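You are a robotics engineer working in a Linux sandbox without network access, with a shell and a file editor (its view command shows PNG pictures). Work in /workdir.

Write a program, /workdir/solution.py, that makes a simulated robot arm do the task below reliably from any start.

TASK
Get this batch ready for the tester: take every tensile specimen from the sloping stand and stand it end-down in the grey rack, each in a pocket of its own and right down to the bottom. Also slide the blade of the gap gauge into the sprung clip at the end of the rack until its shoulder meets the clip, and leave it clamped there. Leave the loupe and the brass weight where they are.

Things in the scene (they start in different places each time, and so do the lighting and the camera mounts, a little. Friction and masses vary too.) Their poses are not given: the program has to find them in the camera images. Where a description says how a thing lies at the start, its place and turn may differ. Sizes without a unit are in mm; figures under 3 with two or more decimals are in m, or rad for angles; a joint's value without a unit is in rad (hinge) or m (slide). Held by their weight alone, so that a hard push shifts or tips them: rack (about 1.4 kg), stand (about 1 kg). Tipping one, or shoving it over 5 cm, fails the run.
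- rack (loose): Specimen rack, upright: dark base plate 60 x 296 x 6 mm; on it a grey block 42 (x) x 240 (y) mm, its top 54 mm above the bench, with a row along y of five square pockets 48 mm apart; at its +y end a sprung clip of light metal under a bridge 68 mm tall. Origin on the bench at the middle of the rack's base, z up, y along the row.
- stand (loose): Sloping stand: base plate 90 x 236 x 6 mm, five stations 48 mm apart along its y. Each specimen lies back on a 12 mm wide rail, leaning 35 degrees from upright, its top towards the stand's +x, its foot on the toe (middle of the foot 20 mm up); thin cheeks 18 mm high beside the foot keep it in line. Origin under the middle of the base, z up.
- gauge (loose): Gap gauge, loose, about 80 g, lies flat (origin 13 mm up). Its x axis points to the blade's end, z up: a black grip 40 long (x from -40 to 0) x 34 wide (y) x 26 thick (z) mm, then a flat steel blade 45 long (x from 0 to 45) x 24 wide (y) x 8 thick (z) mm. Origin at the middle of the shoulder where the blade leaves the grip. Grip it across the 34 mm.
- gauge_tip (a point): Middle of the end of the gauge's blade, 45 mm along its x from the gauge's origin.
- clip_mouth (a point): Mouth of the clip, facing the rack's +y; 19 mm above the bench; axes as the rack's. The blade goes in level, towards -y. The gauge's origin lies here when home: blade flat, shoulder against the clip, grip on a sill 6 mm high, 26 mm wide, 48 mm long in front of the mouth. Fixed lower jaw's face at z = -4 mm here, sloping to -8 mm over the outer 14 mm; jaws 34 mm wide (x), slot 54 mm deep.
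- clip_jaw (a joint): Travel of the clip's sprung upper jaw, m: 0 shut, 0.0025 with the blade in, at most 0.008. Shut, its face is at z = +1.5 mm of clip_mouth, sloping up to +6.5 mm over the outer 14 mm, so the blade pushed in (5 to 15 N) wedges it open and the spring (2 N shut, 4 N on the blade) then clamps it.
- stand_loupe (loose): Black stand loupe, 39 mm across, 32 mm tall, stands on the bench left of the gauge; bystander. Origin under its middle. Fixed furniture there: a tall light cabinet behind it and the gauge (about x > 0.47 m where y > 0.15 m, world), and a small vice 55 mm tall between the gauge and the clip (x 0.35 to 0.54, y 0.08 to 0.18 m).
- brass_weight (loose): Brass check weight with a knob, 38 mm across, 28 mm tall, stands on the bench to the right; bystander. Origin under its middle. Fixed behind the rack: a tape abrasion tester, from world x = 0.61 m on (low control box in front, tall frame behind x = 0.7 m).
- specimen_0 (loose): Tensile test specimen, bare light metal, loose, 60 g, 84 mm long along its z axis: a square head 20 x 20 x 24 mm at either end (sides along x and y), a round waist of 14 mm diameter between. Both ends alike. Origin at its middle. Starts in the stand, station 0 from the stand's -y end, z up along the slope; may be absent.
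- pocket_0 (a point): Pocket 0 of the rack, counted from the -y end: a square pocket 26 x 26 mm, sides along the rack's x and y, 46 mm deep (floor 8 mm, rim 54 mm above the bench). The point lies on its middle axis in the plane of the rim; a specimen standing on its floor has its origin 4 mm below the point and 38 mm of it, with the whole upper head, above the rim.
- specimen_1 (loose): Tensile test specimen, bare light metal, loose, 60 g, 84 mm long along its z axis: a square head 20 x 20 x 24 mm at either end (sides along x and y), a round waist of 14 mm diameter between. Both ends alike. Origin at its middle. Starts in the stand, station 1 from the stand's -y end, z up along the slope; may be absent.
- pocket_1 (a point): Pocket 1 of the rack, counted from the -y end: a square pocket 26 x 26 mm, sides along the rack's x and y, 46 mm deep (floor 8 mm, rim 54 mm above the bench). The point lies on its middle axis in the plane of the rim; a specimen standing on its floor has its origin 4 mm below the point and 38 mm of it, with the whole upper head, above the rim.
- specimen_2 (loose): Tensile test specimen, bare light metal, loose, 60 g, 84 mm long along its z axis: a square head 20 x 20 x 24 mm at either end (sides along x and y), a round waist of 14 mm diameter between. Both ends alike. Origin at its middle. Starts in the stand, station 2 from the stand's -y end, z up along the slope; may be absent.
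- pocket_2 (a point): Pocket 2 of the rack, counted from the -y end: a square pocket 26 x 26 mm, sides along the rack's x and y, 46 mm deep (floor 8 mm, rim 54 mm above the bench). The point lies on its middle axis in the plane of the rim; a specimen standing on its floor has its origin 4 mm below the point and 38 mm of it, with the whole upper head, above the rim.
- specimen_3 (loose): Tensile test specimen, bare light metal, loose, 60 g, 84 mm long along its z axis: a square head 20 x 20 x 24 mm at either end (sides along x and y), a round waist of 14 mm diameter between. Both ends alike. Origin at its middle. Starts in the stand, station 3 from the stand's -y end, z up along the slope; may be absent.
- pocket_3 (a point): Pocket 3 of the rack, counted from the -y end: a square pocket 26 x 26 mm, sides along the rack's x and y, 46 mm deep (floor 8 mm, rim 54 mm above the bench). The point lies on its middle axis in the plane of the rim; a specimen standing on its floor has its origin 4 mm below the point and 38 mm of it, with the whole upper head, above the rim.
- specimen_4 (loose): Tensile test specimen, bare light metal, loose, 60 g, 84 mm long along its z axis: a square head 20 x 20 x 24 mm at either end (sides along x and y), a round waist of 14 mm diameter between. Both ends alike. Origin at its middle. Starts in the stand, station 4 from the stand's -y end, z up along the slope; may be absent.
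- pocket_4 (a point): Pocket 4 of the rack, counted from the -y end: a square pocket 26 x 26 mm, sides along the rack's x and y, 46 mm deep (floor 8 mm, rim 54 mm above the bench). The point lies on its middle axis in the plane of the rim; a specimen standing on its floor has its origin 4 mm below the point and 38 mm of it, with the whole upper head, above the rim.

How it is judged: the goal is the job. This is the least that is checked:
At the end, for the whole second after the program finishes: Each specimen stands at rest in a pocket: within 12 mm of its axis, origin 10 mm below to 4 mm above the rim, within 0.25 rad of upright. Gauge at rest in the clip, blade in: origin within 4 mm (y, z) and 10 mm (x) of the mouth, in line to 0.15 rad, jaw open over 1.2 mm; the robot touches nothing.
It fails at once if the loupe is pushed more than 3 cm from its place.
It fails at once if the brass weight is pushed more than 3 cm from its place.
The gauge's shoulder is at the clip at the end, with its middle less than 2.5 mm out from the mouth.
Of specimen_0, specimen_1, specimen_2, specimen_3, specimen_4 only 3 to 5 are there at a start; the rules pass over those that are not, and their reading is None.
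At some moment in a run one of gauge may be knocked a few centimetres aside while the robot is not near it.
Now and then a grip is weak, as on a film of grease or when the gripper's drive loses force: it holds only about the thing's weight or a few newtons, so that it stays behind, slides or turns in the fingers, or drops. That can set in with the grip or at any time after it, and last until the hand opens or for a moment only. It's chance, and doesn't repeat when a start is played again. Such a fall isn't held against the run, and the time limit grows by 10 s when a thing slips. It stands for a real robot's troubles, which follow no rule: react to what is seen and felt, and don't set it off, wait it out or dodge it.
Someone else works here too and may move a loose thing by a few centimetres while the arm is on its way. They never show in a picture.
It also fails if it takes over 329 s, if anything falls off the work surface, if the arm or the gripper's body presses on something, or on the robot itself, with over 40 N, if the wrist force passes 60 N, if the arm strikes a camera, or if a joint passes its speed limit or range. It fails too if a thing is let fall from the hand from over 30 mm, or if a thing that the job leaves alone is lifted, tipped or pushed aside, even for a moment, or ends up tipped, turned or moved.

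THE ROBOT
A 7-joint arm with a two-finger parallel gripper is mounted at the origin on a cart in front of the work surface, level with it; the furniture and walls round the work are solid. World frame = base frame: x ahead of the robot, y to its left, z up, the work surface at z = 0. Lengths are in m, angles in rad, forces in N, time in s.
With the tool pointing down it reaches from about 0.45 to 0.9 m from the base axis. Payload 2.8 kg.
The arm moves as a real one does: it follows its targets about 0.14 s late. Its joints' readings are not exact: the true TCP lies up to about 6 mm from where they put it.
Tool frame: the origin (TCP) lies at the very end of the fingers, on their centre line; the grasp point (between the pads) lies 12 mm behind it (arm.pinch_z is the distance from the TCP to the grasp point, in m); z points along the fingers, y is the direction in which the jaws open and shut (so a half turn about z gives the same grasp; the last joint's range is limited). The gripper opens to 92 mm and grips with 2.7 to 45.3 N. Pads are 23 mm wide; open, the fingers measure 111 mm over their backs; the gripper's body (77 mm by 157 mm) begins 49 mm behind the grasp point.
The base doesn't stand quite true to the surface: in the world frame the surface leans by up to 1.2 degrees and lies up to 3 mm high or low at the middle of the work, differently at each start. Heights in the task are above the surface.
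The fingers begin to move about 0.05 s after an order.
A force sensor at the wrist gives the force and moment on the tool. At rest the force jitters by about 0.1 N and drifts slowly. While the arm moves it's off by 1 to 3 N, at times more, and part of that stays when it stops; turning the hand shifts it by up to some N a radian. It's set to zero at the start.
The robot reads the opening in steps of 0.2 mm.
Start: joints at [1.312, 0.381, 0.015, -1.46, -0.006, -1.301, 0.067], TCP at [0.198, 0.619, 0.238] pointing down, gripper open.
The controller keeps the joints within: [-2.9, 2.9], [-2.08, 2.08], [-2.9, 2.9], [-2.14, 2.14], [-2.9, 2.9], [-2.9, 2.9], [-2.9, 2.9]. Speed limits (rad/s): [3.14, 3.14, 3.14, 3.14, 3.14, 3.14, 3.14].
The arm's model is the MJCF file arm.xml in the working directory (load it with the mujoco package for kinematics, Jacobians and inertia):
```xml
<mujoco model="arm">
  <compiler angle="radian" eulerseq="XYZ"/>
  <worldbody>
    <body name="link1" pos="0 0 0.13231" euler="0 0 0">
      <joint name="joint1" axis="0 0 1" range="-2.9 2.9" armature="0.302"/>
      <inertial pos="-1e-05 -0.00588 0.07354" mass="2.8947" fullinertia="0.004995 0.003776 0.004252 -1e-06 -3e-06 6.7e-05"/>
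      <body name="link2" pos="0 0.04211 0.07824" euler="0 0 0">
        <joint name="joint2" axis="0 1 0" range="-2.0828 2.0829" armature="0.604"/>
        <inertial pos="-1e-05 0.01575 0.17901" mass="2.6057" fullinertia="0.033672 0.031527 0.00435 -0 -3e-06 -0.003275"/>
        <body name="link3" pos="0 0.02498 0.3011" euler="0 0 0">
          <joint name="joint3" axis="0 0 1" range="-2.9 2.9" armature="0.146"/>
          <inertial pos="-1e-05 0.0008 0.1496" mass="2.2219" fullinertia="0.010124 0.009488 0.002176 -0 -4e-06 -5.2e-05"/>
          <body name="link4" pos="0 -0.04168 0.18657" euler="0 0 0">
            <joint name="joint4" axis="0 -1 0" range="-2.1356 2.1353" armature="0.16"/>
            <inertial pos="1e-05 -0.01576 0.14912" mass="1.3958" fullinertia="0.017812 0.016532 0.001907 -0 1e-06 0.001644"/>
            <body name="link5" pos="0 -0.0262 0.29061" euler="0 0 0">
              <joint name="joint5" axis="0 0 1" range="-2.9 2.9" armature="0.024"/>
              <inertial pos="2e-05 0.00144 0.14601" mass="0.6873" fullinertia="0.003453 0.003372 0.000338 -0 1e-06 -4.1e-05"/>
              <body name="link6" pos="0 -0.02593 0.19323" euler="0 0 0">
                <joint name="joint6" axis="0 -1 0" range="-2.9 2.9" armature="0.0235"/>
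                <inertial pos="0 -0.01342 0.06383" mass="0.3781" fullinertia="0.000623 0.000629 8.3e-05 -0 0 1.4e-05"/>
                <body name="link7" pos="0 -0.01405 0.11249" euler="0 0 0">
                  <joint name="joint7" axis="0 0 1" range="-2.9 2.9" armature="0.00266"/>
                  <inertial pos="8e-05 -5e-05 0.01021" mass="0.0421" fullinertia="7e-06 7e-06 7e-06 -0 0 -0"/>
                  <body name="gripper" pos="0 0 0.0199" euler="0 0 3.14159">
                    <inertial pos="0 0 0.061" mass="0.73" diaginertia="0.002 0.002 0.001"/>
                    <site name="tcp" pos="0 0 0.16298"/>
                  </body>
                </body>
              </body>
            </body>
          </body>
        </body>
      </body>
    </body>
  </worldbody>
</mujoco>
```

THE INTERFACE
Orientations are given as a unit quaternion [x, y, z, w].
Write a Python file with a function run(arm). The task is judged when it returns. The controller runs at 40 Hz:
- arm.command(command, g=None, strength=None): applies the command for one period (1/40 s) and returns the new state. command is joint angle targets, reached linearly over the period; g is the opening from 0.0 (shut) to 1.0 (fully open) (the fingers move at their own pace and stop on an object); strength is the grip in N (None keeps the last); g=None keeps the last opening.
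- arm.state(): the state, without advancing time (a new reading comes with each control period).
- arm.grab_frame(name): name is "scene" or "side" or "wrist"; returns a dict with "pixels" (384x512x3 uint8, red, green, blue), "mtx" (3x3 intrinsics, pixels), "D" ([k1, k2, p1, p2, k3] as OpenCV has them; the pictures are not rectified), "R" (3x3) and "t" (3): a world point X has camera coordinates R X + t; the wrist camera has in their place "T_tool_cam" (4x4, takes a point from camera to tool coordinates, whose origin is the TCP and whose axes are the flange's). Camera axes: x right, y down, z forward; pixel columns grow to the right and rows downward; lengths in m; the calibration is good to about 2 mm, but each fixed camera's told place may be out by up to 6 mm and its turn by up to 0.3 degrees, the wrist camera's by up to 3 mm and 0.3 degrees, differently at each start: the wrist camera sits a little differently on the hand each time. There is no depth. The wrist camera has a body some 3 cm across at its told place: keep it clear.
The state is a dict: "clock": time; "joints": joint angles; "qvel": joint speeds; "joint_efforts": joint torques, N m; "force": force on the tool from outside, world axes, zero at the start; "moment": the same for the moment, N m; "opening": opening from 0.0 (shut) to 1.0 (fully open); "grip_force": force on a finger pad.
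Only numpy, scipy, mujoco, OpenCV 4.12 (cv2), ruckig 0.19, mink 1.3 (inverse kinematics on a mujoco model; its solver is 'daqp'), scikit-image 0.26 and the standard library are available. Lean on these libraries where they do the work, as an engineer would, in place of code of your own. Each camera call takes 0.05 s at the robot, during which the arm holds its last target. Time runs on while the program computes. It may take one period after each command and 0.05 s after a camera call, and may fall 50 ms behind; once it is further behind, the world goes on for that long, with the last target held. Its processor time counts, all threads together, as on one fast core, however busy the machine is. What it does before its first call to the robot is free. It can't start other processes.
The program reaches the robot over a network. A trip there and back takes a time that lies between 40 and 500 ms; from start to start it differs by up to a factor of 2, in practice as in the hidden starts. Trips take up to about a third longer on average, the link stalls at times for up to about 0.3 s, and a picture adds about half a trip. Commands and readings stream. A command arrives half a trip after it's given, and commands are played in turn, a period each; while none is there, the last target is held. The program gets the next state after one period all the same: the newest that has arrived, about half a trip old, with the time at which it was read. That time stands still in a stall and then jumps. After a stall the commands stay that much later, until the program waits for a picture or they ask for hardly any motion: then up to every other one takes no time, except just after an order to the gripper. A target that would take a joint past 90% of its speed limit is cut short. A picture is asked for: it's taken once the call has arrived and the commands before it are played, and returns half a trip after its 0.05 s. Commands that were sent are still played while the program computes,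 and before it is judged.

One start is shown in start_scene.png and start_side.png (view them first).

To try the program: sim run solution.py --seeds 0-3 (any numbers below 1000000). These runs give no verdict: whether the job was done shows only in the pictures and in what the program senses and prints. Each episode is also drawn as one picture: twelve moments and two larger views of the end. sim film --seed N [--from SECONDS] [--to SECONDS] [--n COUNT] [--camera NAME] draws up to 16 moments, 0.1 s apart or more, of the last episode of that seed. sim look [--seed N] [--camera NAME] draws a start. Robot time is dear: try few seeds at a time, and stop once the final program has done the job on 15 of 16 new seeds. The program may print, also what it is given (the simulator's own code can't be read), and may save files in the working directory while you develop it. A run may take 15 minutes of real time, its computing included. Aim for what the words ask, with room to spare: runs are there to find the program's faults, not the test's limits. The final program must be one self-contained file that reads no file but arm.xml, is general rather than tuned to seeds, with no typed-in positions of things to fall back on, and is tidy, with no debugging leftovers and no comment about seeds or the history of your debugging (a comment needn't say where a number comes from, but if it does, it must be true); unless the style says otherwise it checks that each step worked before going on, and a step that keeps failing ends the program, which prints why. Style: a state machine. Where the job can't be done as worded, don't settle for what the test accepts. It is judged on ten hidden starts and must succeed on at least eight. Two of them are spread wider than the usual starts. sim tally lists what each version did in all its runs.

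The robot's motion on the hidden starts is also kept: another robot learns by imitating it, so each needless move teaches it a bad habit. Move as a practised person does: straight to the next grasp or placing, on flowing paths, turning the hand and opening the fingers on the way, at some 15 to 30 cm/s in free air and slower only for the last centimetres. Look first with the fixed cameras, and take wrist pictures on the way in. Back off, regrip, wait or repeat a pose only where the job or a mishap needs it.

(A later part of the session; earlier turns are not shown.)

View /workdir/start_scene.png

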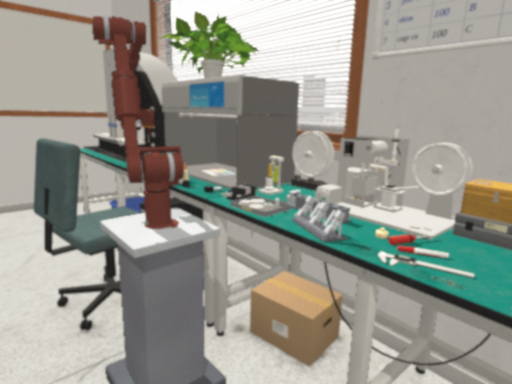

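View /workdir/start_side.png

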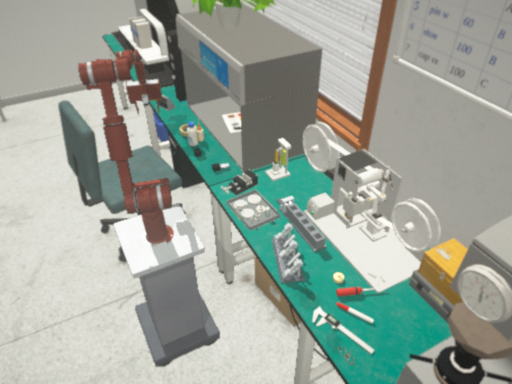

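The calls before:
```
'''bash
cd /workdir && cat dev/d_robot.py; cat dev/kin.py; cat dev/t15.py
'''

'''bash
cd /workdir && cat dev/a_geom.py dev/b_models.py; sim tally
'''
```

```text
# ---------------------------------------------------------------- the arm

PERIOD = 1 / 40
FULL_GAP = 92 * MM
FAST, BRISK, SLOW = 0.27, 0.15, 0.05        # m/s: free air, near things, the last centimetres
TURN_RATE = 1.2                             # rad/s
DOWN = pose(roll=np.pi)                     # tool pointing down, its camera on the +x side
PADS = mm(z=-12)                            # the grasp point in the tool frame


class Abort(Exception):
    """The job cannot go on."""


def never():
    return False


def to_coordinates(T):
    """Tool pose as position, lean (a horizontal rotation vector) and twist. The twist is counted
    on the branch that the last joint can reach, so interpolating never crosses its stop."""
    axis = np.cross(UP, -T[:3, 2])
    lean = unit(axis) * np.arctan2(np.linalg.norm(axis), -T[2, 2])
    twist = heading(Rotation.from_rotvec(-lean).as_matrix() @ T[:3, :3])
    bearing = np.arctan2(T[1, 3], T[0, 3])
    return np.r_[T[:3, 3], lean[:2], bearing + (twist - bearing + np.pi) % (2 * np.pi) - np.pi]


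def from_coordinates(c):
    T = pose(c[:3])
    T[:3, :3] = Rotation.from_rotvec([c[3], c[4], 0]).as_matrix() @ (pose(yaw=c[5]) @ DOWN)[:3, :3]
    return T


def partly_turned(A, B, share, position):
    """The pose at the position that is turned this share of the way from A to B."""
    c = (1 - share) * to_coordinates(A) + share * to_coordinates(B)
    return from_coordinates(np.r_[position, c[3:]])


class Robot:
    def __init__(self, arm):
        model = mujoco.MjModel.from_xml_path("arm.xml")
        self.configuration = mink.Configuration(model)
        self.reach_task = mink.FrameTask("tcp", "site", 1.0, 0.5, lm_damping=1e-2)
        self.elbow_task = mink.PostureTask(model, cost=np.array([0, 0, 5e-3, 0, 0, 0, 0]))
        self.limits, self.planning_limits = ([mink.ConfigurationLimit(model, min_distance_from_limits=margin)]
                                             for margin in (0.03, 0.06))
        self.arm = arm
        self.state = arm.state()
        self.joints = np.array(self.state["joints"])
        self.target = self.forward(self.joints)
        self.grip_order = (None, None)
        self.mount = None

    # -- kinematics

    def forward(self, joints):
        self.configuration.update(np.asarray(joints))
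        return self.configuration.get_transform_frame_to_world("tcp", "site").as_matrix()

    def inverse(self, T, joints, swivel, limits, rounds):
        """Joints for the pose, with the third joint as near to the swivel as the limits let it be."""
        self.configuration.update(joints)
        self.elbow_task.set_target(np.full(7, swivel))
        self.reach_task.set_target(mink.SE3.from_matrix(T))
        for _ in range(rounds):
            step = mink.solve_ik(self.configuration, [self.reach_task, self.elbow_task], 1.0, "daqp", 1e-6,
                                 limits=limits)
            self.configuration.integrate_inplace(step * min(1, 0.5 / (np.abs(step).max() + 1e-9)), 1.0)
        return self.configuration.q.copy()

    def posture(self, T):
        """The elbow stays straight up, but for close to the base, where it swivels to keep off its stop."""
        bearing = np.arctan2(T[1, 3], T[0, 3])
        guess = np.array([bearing, 0.4, 0, -1.7, 0, -1.1, np.clip(bearing - to_coordinates(T)[5], -2.8, 2.8)])
        return self.inverse(T, guess, 0.0, self.planning_limits, rounds=12)

    def can_reach(self, T):
        reached = self.forward(self.posture(T))
        return distance(reached, T) < 0.5 * MM and turn_between(reached, T) < 0.01

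    # -- readings

    @property
    def tool(self):
        return self.forward(self.state["joints"])

    @property
    def gap(self):
        return self.state["opening"] * FULL_GAP

    @property
    def force(self):
        return np.array(self.state["force"])

    # -- motion

    def tick(self):
        self.state = self.arm.command(self.joints, *self.grip_order)
        self.grip_order = (None, None)

    def wait(self, seconds, until=never):
        for _ in range(round(seconds / PERIOD)):
            self.tick()
            if until():
                return True
        return False

    def set_fingers(self, gap, strength=None):
        """Order the fingers; they move while the arm does."""
        self.grip_order = (gap / FULL_GAP, strength)

    def move(self, *legs, ease=0.5, lost=never, blocked=never):
        """Flow through (pose, speed) legs, blending each change of velocity over `ease` seconds. A third
        item in a leg is a gap to set the fingers to on the way. Brakes if lost(); if blocked(), stops
        pressing at once. True if it got to the end."""
        window = windows.hann(round(ease / PERIOD) + 1)[1:-1]
        window, width = window / window.sum(), len(window)
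        times, knots, gaps = [0.0], [np.r_[to_coordinates(self.target), self.joints[2]]], {}
        for T, speed, *gap in legs:
            change = np.r_[to_coordinates(T), self.posture(T)[2]] - knots[-1]
            if gap:
                gaps[int(times[-1] / PERIOD) + width // 2] = gap[0]
            times.append(times[-1] + max(np.linalg.norm(change[:3]) / speed,
                                         np.linalg.norm(change[3:]) / TURN_RATE, 1e-3))
            knots.append(knots[-1] + change)
        clock = np.arange(2 - width, times[-1] / PERIOD + width) * PERIOD
        path = np.stack([np.interp(clock, times, column) for column in np.transpose(knots)], 1)
        step, steps, arrived = 0, len(path) - width + 1, True
        while step < steps:
            if step in gaps and arrived:
                self.set_fingers(gaps[step])
            *coordinates, swivel = window @ path[step:step + width]
            self.aim(from_coordinates(coordinates), swivel)
            if blocked():
                self.move((self.tool, 0.4), ease=0.1)
                return False
            if arrived and lost():
                path[step + width:] = path[step + width - 1]
                steps, arrived = min(steps, step + width), False
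            step += 1
        return arrived

    def aim(self, T, swivel):
        change = self.inverse(T, self.joints, swivel, self.limits, rounds=2) - self.joints
        self.joints = self.joints + change * min(1, 2.2 * PERIOD / (np.abs(change).max() + 1e-9))
        self.target = self.forward(self.joints)
        self.tick()

    def force_guard(self, limit):
        """A test for an outside force above the limit, counted from now."""
        rest = self.force
        return lambda: np.linalg.norm(self.force - rest) > limit

    def grip(self, width, strength):
        """Close the fingers. True if they stop on something of this width and grip it firmly."""
        self.set_fingers(0.0, strength)
        gaps, start = [], self.gap

        def stopped():
            gaps.append((self.state["clock"], self.gap))
            earlier = [gap for time, gap in gaps if time <= self.state["clock"] - 0.07]
            return self.gap < start - 2 * MM and bool(earlier) and earlier[-1] - self.gap < 0.3 * MM

        def firm():
            return self.state["grip_force"] > strength / 2

        self.wait(2.0, stopped)
        return abs(self.gap - width) < 2.5 * MM and (firm() or self.wait(0.3, firm))

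    def release(self, gap):
        held = self.gap
        self.set_fingers(gap)
        if not self.wait(2.0, lambda: self.gap > min(held + 3 * MM, gap - MM)):
            raise Abort("the fingers do not open")

    # -- cameras

    def look_fixed(self, name):
        frame = self.arm.grab_frame(name)
        world_to_camera = pose(frame["t"])
        world_to_camera[:3, :3] = frame["R"]
        return Picture(frame, inv(world_to_camera))

    def look(self, settle=0.2):
        """A wrist picture, taken once the arm has caught up with its target."""
        self.wait(settle)
        frame = self.arm.grab_frame("wrist")
        self.state = self.arm.state()
        if self.mount is None:
            self.mount = self.find_mount(frame)
        # The fingers are set a little wide, so as not to hide the edges of a thing that they hold.
        hand = HOUSING + both_sides(FINGER.plain() + CARRIAGE, self.gap + 2.5 * MM)
        return Picture(frame, self.tool @ self.mount, hand.at(self.tool), shrink=2)

    def find_mount(self, frame):
        """The wrist camera's true place on the hand, from where it sees the fingers."""
        told = np.asarray(frame["T_tool_cam"])
        picture = Picture(frame, told, HOUSING, shrink=2)
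        fingers, span = both_sides(FINGER, self.gap).at(inv(told)), (-3 * MM, 3 * MM)
        _, guess = picture.search(fingers, [told], grid(span, span, span, MM))[0]
        fit = picture.refine(fingers, guess, np.full(6, 0.002), prior=told, reaches=(3, 3, 2, 2, 2))
        return told @ inv(fit.pose) @ told if fit.good() else told


from u import *
import solution as S
m0=load(9)['notes'][-1][4]
class Arm:
    def __init__(s): s.q=np.array([1.312, 0.381, 0.015, -1.46, -0.006, -1.301, 0.067]); s.t=0; s.g=1; s.o=1; s.f=0; s.Q=[]; s.job=None
    def state(s): return dict(joints=s.q,opening=s.o,force=np.zeros(3),clock=s.t,grip_force=s.f)
    def command(s,q,g,f):
        s.q=q.copy(); s.t+=.025; s.g=s.g if g is None else g
        w=(.034 if 'gauge' in s.job.st or 'push' in s.job.st or 'clip' in s.job.st else .02)/.092
        s.o+=np.clip(max(s.g,w)-s.o,-.05,.05); s.f=35 if s.g==0 and s.o<w+.001 else 0
        s.Q.append((s.job.st,q.copy(),s.o*.092)); return s.state()
def trial(rack,stand,gauge,present,knock):
    a=Arm(); j=Job(a); a.job=j; r=j.robot; sc=j.scene; r.mount=m0
    sc.rack,sc.stand,sc.gauge=rack,stand,gauge
    class P:
        blockers=NOTHING
        def find(s,shape,poses,*x,**k): return Fit({'approach_gauge':knock,'check_push':r.tool@j.held if j.held is not None else 0,'inspect':sc.rack@HOME}[j.st],1,500)
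        confirm=find
    r.look=lambda settle=.2:(r.wait(settle),P())[1]
    def track(p,n,*x,**k): sc.measured.add(n); return j.st!='shift_rack'
    sc.track=track; sc.check_pockets=lambda p:True; j.see_held=lambda p,s:True
    def cs(p): sc.waiting&=present; return {i:sc.stand@STATIONS[i] for i in sc.waiting}
    sc.check_stations=cs
    dev={}; aim=r.aim
    def aim2(T,w): aim(T,w); dev[j.st]=max(dev.get(j.st,0),distance(T,r.target)*1e3)
    r.aim=aim2; st=j.choose_work; err=''
    try:
        while st is not None:
            j.st=st.__name__
            if 'seek' in j.st: raise Abort('seek')
            st=st()
    except Abort as e: err=str(e)
    Q=np.array([x[1] for x in a.Q]); v=np.abs(np.diff(Q,axis=0)).max(1)*40; cl={}
    for n,q,g in a.Q[::3]:
        T=r.forward(q); pts=apply(T,np.concatenate([HAND_POINTS,finger_points(g)])); w=(T@WRIST)[None,:3,3]; cl[n]=99 if n=='grasp_specimen' else min(cl.get(n,1e3),FURNITURE.clearance(pts).min()*1e3,FURNITURE.clearance(w+.045*unit(np.cross(UP,w)))[0]*1e3-40)
    global WHO; WHO=min(((FURNITURE.planes[i,:,:3]@p.T+FURNITURE.planes[i,:,3:]).max(0).min().round(3),i,n,show(r.forward(q)).round().tolist()) for n,q,g in a.Q[::3] if 'gauge' in n for p in [apply(r.forward(q),np.concatenate([HAND_POINTS,finger_points(g)]))] for i in range(len(FURNITURE.planes)))
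    global SH; SH=round(j.shoved); return err,a.t,v.max(),a.Q[v.argmax()][0],dev,cl
import io,contextlib
rng=np.random.default_rng(int(sys.argv[1]))
for k in range(int(sys.argv[2])):
    U=rng.uniform
    rack=pose((U(.53,.58),U(-.35,-.125),0),U(-.15,.15)); stand=pose((U(.385,.43),U(-.46,-.28),0),U(-.25,.25))
    gauge=pose((U(.36,.46),U(.25,.42),.013),U(-.7,.7)); kn=shifted(gauge@pose(yaw=U(-.4,.4)),(U(-.03,.03),U(-.03,.03),0))
    if FURNITURE.clearance(np.concatenate([apply(kn,c) for c in GAUGE.corners])).min()<-.008: continue
    with contextlib.redirect_stdout(io.StringIO()): err,t,v,vs,dev,cl=trial(rack,stand,gauge,{0,2,4},kn)
    d=max(dev,key=dev.get); c=min(cl,key=cl.get)
    if err or v>2.15 or dev[d]>4 or (cl[c]<-3 and c!='grasp_specimen'): print(k,'R',show(rack)[[0,1,3]].round(),'S',show(stand)[[0,1,3]].round(),'G',show(gauge)[[0,1,3]].round(),show(kn)[[0,1,3]].round(),'t %.0f v %.1f %s | dev %.0f %s | clear %.0f %s'%(t,v,vs,dev[d],d,cl[c],c),err,SH,WHO)
print('end')
from u import *
class A:
    def state(s): return dict(joints=[1.312, 0.381, 0.015, -1.46, -0.006, -1.301, 0.067])
L=load(int(sys.argv[1])); print([show(L['notes'][0][3][k]) for k in ('rack','stand','gauge')])
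n=[x for x in L['notes'] if x[0]=='approach_gauge'][0]; d=n[3]
r=Robot(A()); r.mount=n[4]; sc=Scene()
for k in ('rack','stand','gauge','filled','waiting'): setattr(sc,k,d[k])
P=Planner(r,sc); print(show(sc.gauge),show(sc.rack),show(sc.stand))
for h in (7,13):
  for lean in (0.1,0,-.12,-.24,-.36,-.42):
    g=gauge_grasp(lean,h); t=sc.gauge@g
    print('  ',h,lean,'%.1f %.1f'%(P.room(t,GAUGE_GAP)*1e3,P.room_at_clip(g)*1e3), r.can_reach(t),r.posture(t),show(t@r.mount)[:3])
```

```text
"""Racks the tensile specimens and slides the gap gauge into the rack's clip.

The side camera gives the rough layout. Before each grasp and each insertion one wrist picture is matched
with edge models of the things, so that the last few centimetres do not depend on the arm's own accuracy.
The Job class at the end is the state machine that does the work.
"""
import copy
import itertools
from collections import Counter
from dataclasses import dataclass

import cv2
import mink
import mujoco
import numpy as np
from scipy.signal import windows
from scipy.spatial import ConvexHull
from scipy.spatial.transform import Rotation

cv2.setNumThreads(1)

MM = 1e-3
UP = np.array([0.0, 0.0, 1.0])


# ---------------------------------------------------------------- poses (4x4 matrices)

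def pose(xyz=(0, 0, 0), yaw=0.0, pitch=0.0, roll=0.0):
    T = np.eye(4)
    T[:3, :3] = Rotation.from_euler("ZYX", [yaw, pitch, roll]).as_matrix()
    T[:3, 3] = xyz
    return T


def mm(x=0.0, y=0.0, z=0.0, **angles):
    """A pose whose position is given in millimetres."""
    return pose(np.array([x, y, z]) * MM, **angles)


def inv(T):
    return np.linalg.inv(T)


def apply(T, points):
    return np.asarray(points) @ T[:3, :3].T + T[:3, 3]


def shifted(T, offset):
    """T moved by an offset along the world's axes."""
    return pose(offset) @ T


def at_height(T, z):
    return shifted(T, (z - T[2, 3]) * UP)


def heading(T):
    return np.arctan2(T[1, 0], T[0, 0])


def turn_between(A, B):
    return Rotation.from_matrix(A[:3, :3].T @ B[:3, :3]).magnitude()


def slant(T):
    """Angle between a frame's z axis and the vertical, whichever way up it is."""
    return np.arccos(min(1.0, abs(T[2, 2])))


def turned(T, angles):
    return [T @ pose(yaw=angle) for angle in angles]


def distance(A, B):
    return np.linalg.norm(A[:3, 3] - B[:3, 3])


def unit(v):
    return v / (np.linalg.norm(v, axis=-1, keepdims=True) + 1e-12)


def grid(x=(0, 0), y=(0, 0), z=(0, 0), step=3 * MM):
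    axes = [np.linspace(lo, hi, int(round((hi - lo) / step)) + 1) for lo, hi in (x, y, z)]
    return np.stack(np.meshgrid(*axes, indexing="ij"), -1).reshape(-1, 3)


# ---------------------------------------------------------------- shapes (unions of convex solids)

DARK, GREY, LIGHT = range(3)
EDGE = np.dtype([("point", float, 3), ("span", float, 3), ("normals", float, (2, 3)),
                 ("radius", float), ("creases", bool)])
MAX_FACES = 14


@dataclass
class Shape:
    corners: list        # the corners of each solid
    tones: list          # how bright each solid looks
    planes: np.ndarray   # solids x MAX_FACES x 4, outward
    edges: np.ndarray    # EDGE samples

    def __add__(self, other):
        return Shape(self.corners + other.corners, self.tones + other.tones,
                     np.concatenate([self.planes, other.planes]), np.concatenate([self.edges, other.edges]))

    def at(self, T):
        edges = self.edges.copy()
        edges["point"] = apply(T, edges["point"])
        edges["span"] = edges["span"] @ T[:3, :3].T
        edges["normals"] = edges["normals"] @ T[:3, :3].T
        return Shape([apply(T, c) for c in self.corners], self.tones, self.planes @ inv(T), edges)

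    def plain(self):
        """The same solids with no edges to look for."""
        return Shape(self.corners, self.tones, self.planes, self.edges[:0])

    def clearance(self, points):
        """Lower bound of each point's distance from the shape; negative inside."""
        return (self.planes[..., :3] @ points.T + self.planes[..., 3:]).max(1).min(0)

    def hides(self, points, margin):
        """Which points the shape, grown by the margin, hides from an eye at the origin."""
        rate = self.planes[..., :3] @ points.T
        rate[np.abs(rate) < 1e-9] = 1e-9
        crossing = (margin - self.planes[..., 3:]) / rate
        enter = np.where(rate < 0, crossing, 0).max(1).clip(0)
        leave = np.where(rate > 0, crossing, 1).min(1).clip(None, 1)
        return (enter < leave).any(0)


NOTHING = Shape([], [], np.zeros((0, MAX_FACES, 4)), np.zeros(0, EDGE))


def edge_samples(a, b, normals, radius=0.0, creases=True, spacing=3 * MM):
    count = max(1, int(np.linalg.norm(b - a) / spacing))
    samples = np.zeros(count, EDGE)
    samples["point"] = a + (b - a) * ((np.arange(count) + 1) / (count + 1))[:, None]
    samples["span"], samples["normals"] = (b - a) / count, normals
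    samples["radius"], samples["creases"] = radius, creases
    return samples


def solid(corners_mm, tone=GREY, radius=0.0, creases=True, spacing=3.0):
    """Convex solid. Its edges are rounded to the radius; without creases only its outline shows."""
    corners = np.array(corners_mm, float) * MM
    hull = ConvexHull(corners)
    edges = []
    for i, neighbours in enumerate(hull.neighbors):
        for k, j in enumerate(neighbours):
            normals = hull.equations[[i, j], :3]
            if i < j and normals[0] @ normals[1] < 0.99:
                a, b = corners[np.delete(hull.simplices[i], k)]
                edges.append(edge_samples(a, b, normals, radius * MM, creases, spacing * MM))
    planes = np.unique(hull.equations.round(7) + 0.0, axis=0)
    return Shape([corners], [tone], np.resize(planes, (1, MAX_FACES, 4)), np.concatenate(edges))


def box(x, y, z, tone=GREY, radius=0.5, **kwargs):
    return solid(list(itertools.product(x, y, z)), tone, radius, **kwargs)


def rod(diameter, z, tone=LIGHT):
    ring = np.exp(2j * np.pi * np.arange(12) / 12) * diameter / 2 * 1.015
    return solid([(p.real, p.imag, h) for p in ring for h in z], tone, creases=False, spacing=5)


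def square_hole(half_mm):
    """The rim of a square opening in a face that looks along z."""
    corners = np.array([(1, 1, 0), (-1, 1, 0), (-1, -1, 0), (1, -1, 0)]) * half_mm * MM
    rim = [edge_samples(a, b, [UP, UP]) for a, b in zip(corners, np.roll(corners, 1, 0))]
    return Shape([], [], NOTHING.planes, np.concatenate(rim))


def union(shapes):
    return sum(shapes, NOTHING)


# ---------------------------------------------------------------- the things (sizes in mm)

LEAN = np.radians(35)
POCKETS = [mm(0, -120 + 48 * i, 50) for i in range(5)]      # a specimen standing in each pocket
STATIONS = [mm(-20.5, -96 + 48 * i, 20, pitch=LEAN) @ mm(z=42) for i in range(5)]
HOME = mm(0, 157, 19, yaw=-np.pi / 2)                       # the gauge, right in the clip

SPECIMEN = (box((-10, 10), (-10, 10), (18, 42), LIGHT, 1.1, spacing=2)
            + box((-10, 10), (-10, 10), (-42, -18), LIGHT, 1.1, spacing=2) + rod(14, (-18, 18)))

HEAD_TOP = box((-9.6, 9.6), (-9.6, 9.6), (41.9, 42), LIGHT, 0, creases=False, spacing=1.5)

GAUGE = (box((-40, 0), (-17, 17), (-13, 13), DARK, 1.5, spacing=2)
         + box((0, 45), (-12, 12), (-4, 4), LIGHT, 0.6, spacing=2))

RACK = union([
    box((-30, 30), (-148, 148), (0, 6), radius=2, creases=False, spacing=4),
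    box((-21, 21), (-144, 96), (6, 54), radius=0, spacing=4),
    box((-13, 13), (150, 206), (0, 6), creases=False, spacing=2),                   # sill
    box((-18, 18), (103, 155), (6, 15), LIGHT).plain(),                             # lower jaw
    box((-17, 17), (103, 156.5), (23, 44), LIGHT, creases=False, spacing=2),        # upper jaw
    box((-26, 26), (113, 132), (62, 68), LIGHT, 1, creases=False, spacing=2),       # bridge
    box((-26, -20), (113, 132), (6, 62), LIGHT).plain(),
    box((20, 26), (113, 132), (6, 62), LIGHT).plain(),
    *[square_hole(13.2).at(p @ mm(z=4)) for p in POCKETS]])

STAND = union([
    box((-45, 45), (-118, 118), (0, 6), radius=1.5, spacing=4),
    box((-14, 14), (-116, 116), (-48, -42)).at(STATIONS[2]).plain(),    # toe
    *[box((10, 15.5), (-6, 6), (-42, 38), LIGHT, spacing=5).at(s) for s in STATIONS],
    *[rod(8, (6, 62)).at(mm(27, s[1, 3] / MM)) for s in STATIONS]])

FINGER = (solid([(x, y, z) for x in (-10.5, 10.5) for y, z in ((2.9, 0), (6.7, 0), (2.9, -51), (10.1, -51))],
                creases=False, spacing=1)
          + box((-10.1, 10.1), (-0.3, 2.9), (-40.5, -1.8), spacing=1))
HOUSING = box((-38.5, 38.5), (-80, 80), (-163, -104.5)).plain()       # what the wrist camera sees of the hand
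CARRIAGE = box((-13, 13), (3, 50), (-103, -54)).plain()

# Points that outline the hand's body, the wrist camera and the wrist, and one finger, for clearance checks.
HAND_POINTS = np.concatenate([grid((-38.5, 38.5), (-78.5, 78.5), (-60.5, -60.5), 11),
                              grid((-38.5, 38.5), (-78.5, 78.5), (-163, -75), 19),
                              grid((50, 86), (-38, -2), (-165, -125), 18),
                              [(40 * np.cos(a), 40 * np.sin(a), z) for a in np.arange(12) * np.pi / 6
                               for z in range(-340, -170, 20)]]) * MM
FINGER_POINTS = np.array([(x, y, z) for x in (-11.5, 0, 11.5) for z in np.linspace(0, -56, 9)
                          for y in (0, 7 - 0.07 * z)]) * MM

WRIST, WRIST_ASIDE, WRIST_RADIUS = mm(z=-295), 45 * MM, 40 * MM     # the forearm ends left of the tool's axis

# Fixed furniture to keep clear of, in the world frame.
FURNITURE = union(box(*sides, spacing=500).plain() for sides in [
    ((505, 900), (190, 275), (0, 600)),     # light cabinet: side wall
    ((510, 900), (190, 900), (0, 20)),      # floor
    ((505, 900), (190, 900), (350, 600)),   # hood
    ((355, 455), (560, 635), (0, 135)),     # bottles
    ((350, 490), (70, 170), (0, 58)),       # vice, which stands askew: near part
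    ((490, 544), (88, 180), (0, 58)),       # far part
    ((630, 666), (112, 158), (0, 86)),      # cup on the tube holder
    ((646, 666), (122, 150), (86, 150)),    # rod in the cup
    ((675, 705), (88, 180), (0, 180)),      # tube holder
    ((612, 725), (-280, -183), (0, 55)),    # tester's control box
    ((630, 725), (-280, -183), (55, 88)),   # its top, behind the sloping front
    ((720, 900), (-700, 80), (0, 330))])    # tester's frame
PASSAGE = (0.41, 0.13, 0.155)       # the way round the cabinet's corner and over the vice
LANE_END = 0.33                     # y beyond which the hand is past the cabinet's side wall
CLUTTER_HEIGHT = 32 * MM            # the loupe, the weight and the small things on the bench


def both_sides(shape, gap):
    """A part of one finger and its twin in the tool frame, the pads this far apart."""
    one = shape.at(pose((0, gap / 2, 0)))
    return one + one.at(pose(yaw=np.pi))


versions 1-13: 51 runs
version 14, dev/dbg.py: 3 runs, on seeds 8-10; peak wrist force 61 N, highest fall 83 mm, largest shift of a thing to be left alone 18 mm
version 15, dev/dbg.py: 2 runs, on seeds 7,9; peak wrist force 32 N, highest fall 0 mm, largest shift of a thing to be left alone 0 mm
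version 16, dev/dbg.py: 2 runs, on seeds 7,9; peak wrist force 37 N, highest fall 1 mm, largest shift of a thing to be left alone 0 mm
version 17, solution.py: 4 runs, on seeds 100-103; peak wrist force 7 N, highest fall 1 mm, largest shift of a thing to be left alone 0 mm
version 18, dev/dbg.py: 1 runs, on seeds 102; peak wrist force 7 N, highest fall 0 mm, largest shift of a thing to be left alone 0 mm
version 19, dev/dbg.py: 1 runs, on seeds 100; peak wrist force 6 N, highest fall 0 mm, largest shift of a thing to be left alone 0 mm
version 20, dev/dbg.py: 2 runs, on seeds 100,102; peak wrist force 7 N, highest fall 0 mm, largest shift of a thing to be left alone 0 mm
version 21, solution.py: 4 runs, on seeds 200-203; peak wrist force 8 N, highest fall 0 mm, largest shift of a thing to be left alone 0 mm
version 22, dev/dbg.py: 1 runs, on seeds 203; peak wrist force 3 N, highest fall 0 mm, largest shift of a thing to be left alone 0 mm
version 23, dev/dbg.py: 1 runs, on seeds 5; peak wrist force 1 N, highest fall 0 mm, largest shift of a thing to be left alone 0 mm
version 24, dev/dbg.py: 3 runs, on seeds 100,203,300; peak wrist force 39 N, highest fall 0 mm, largest shift of a thing to be left alone 0 mm
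version 25, solution.py as it stands: 4 runs, on seeds 300-303; peak wrist force 35 N, highest fall 1 mm, largest shift of a thing to be left alone 0 mm
```

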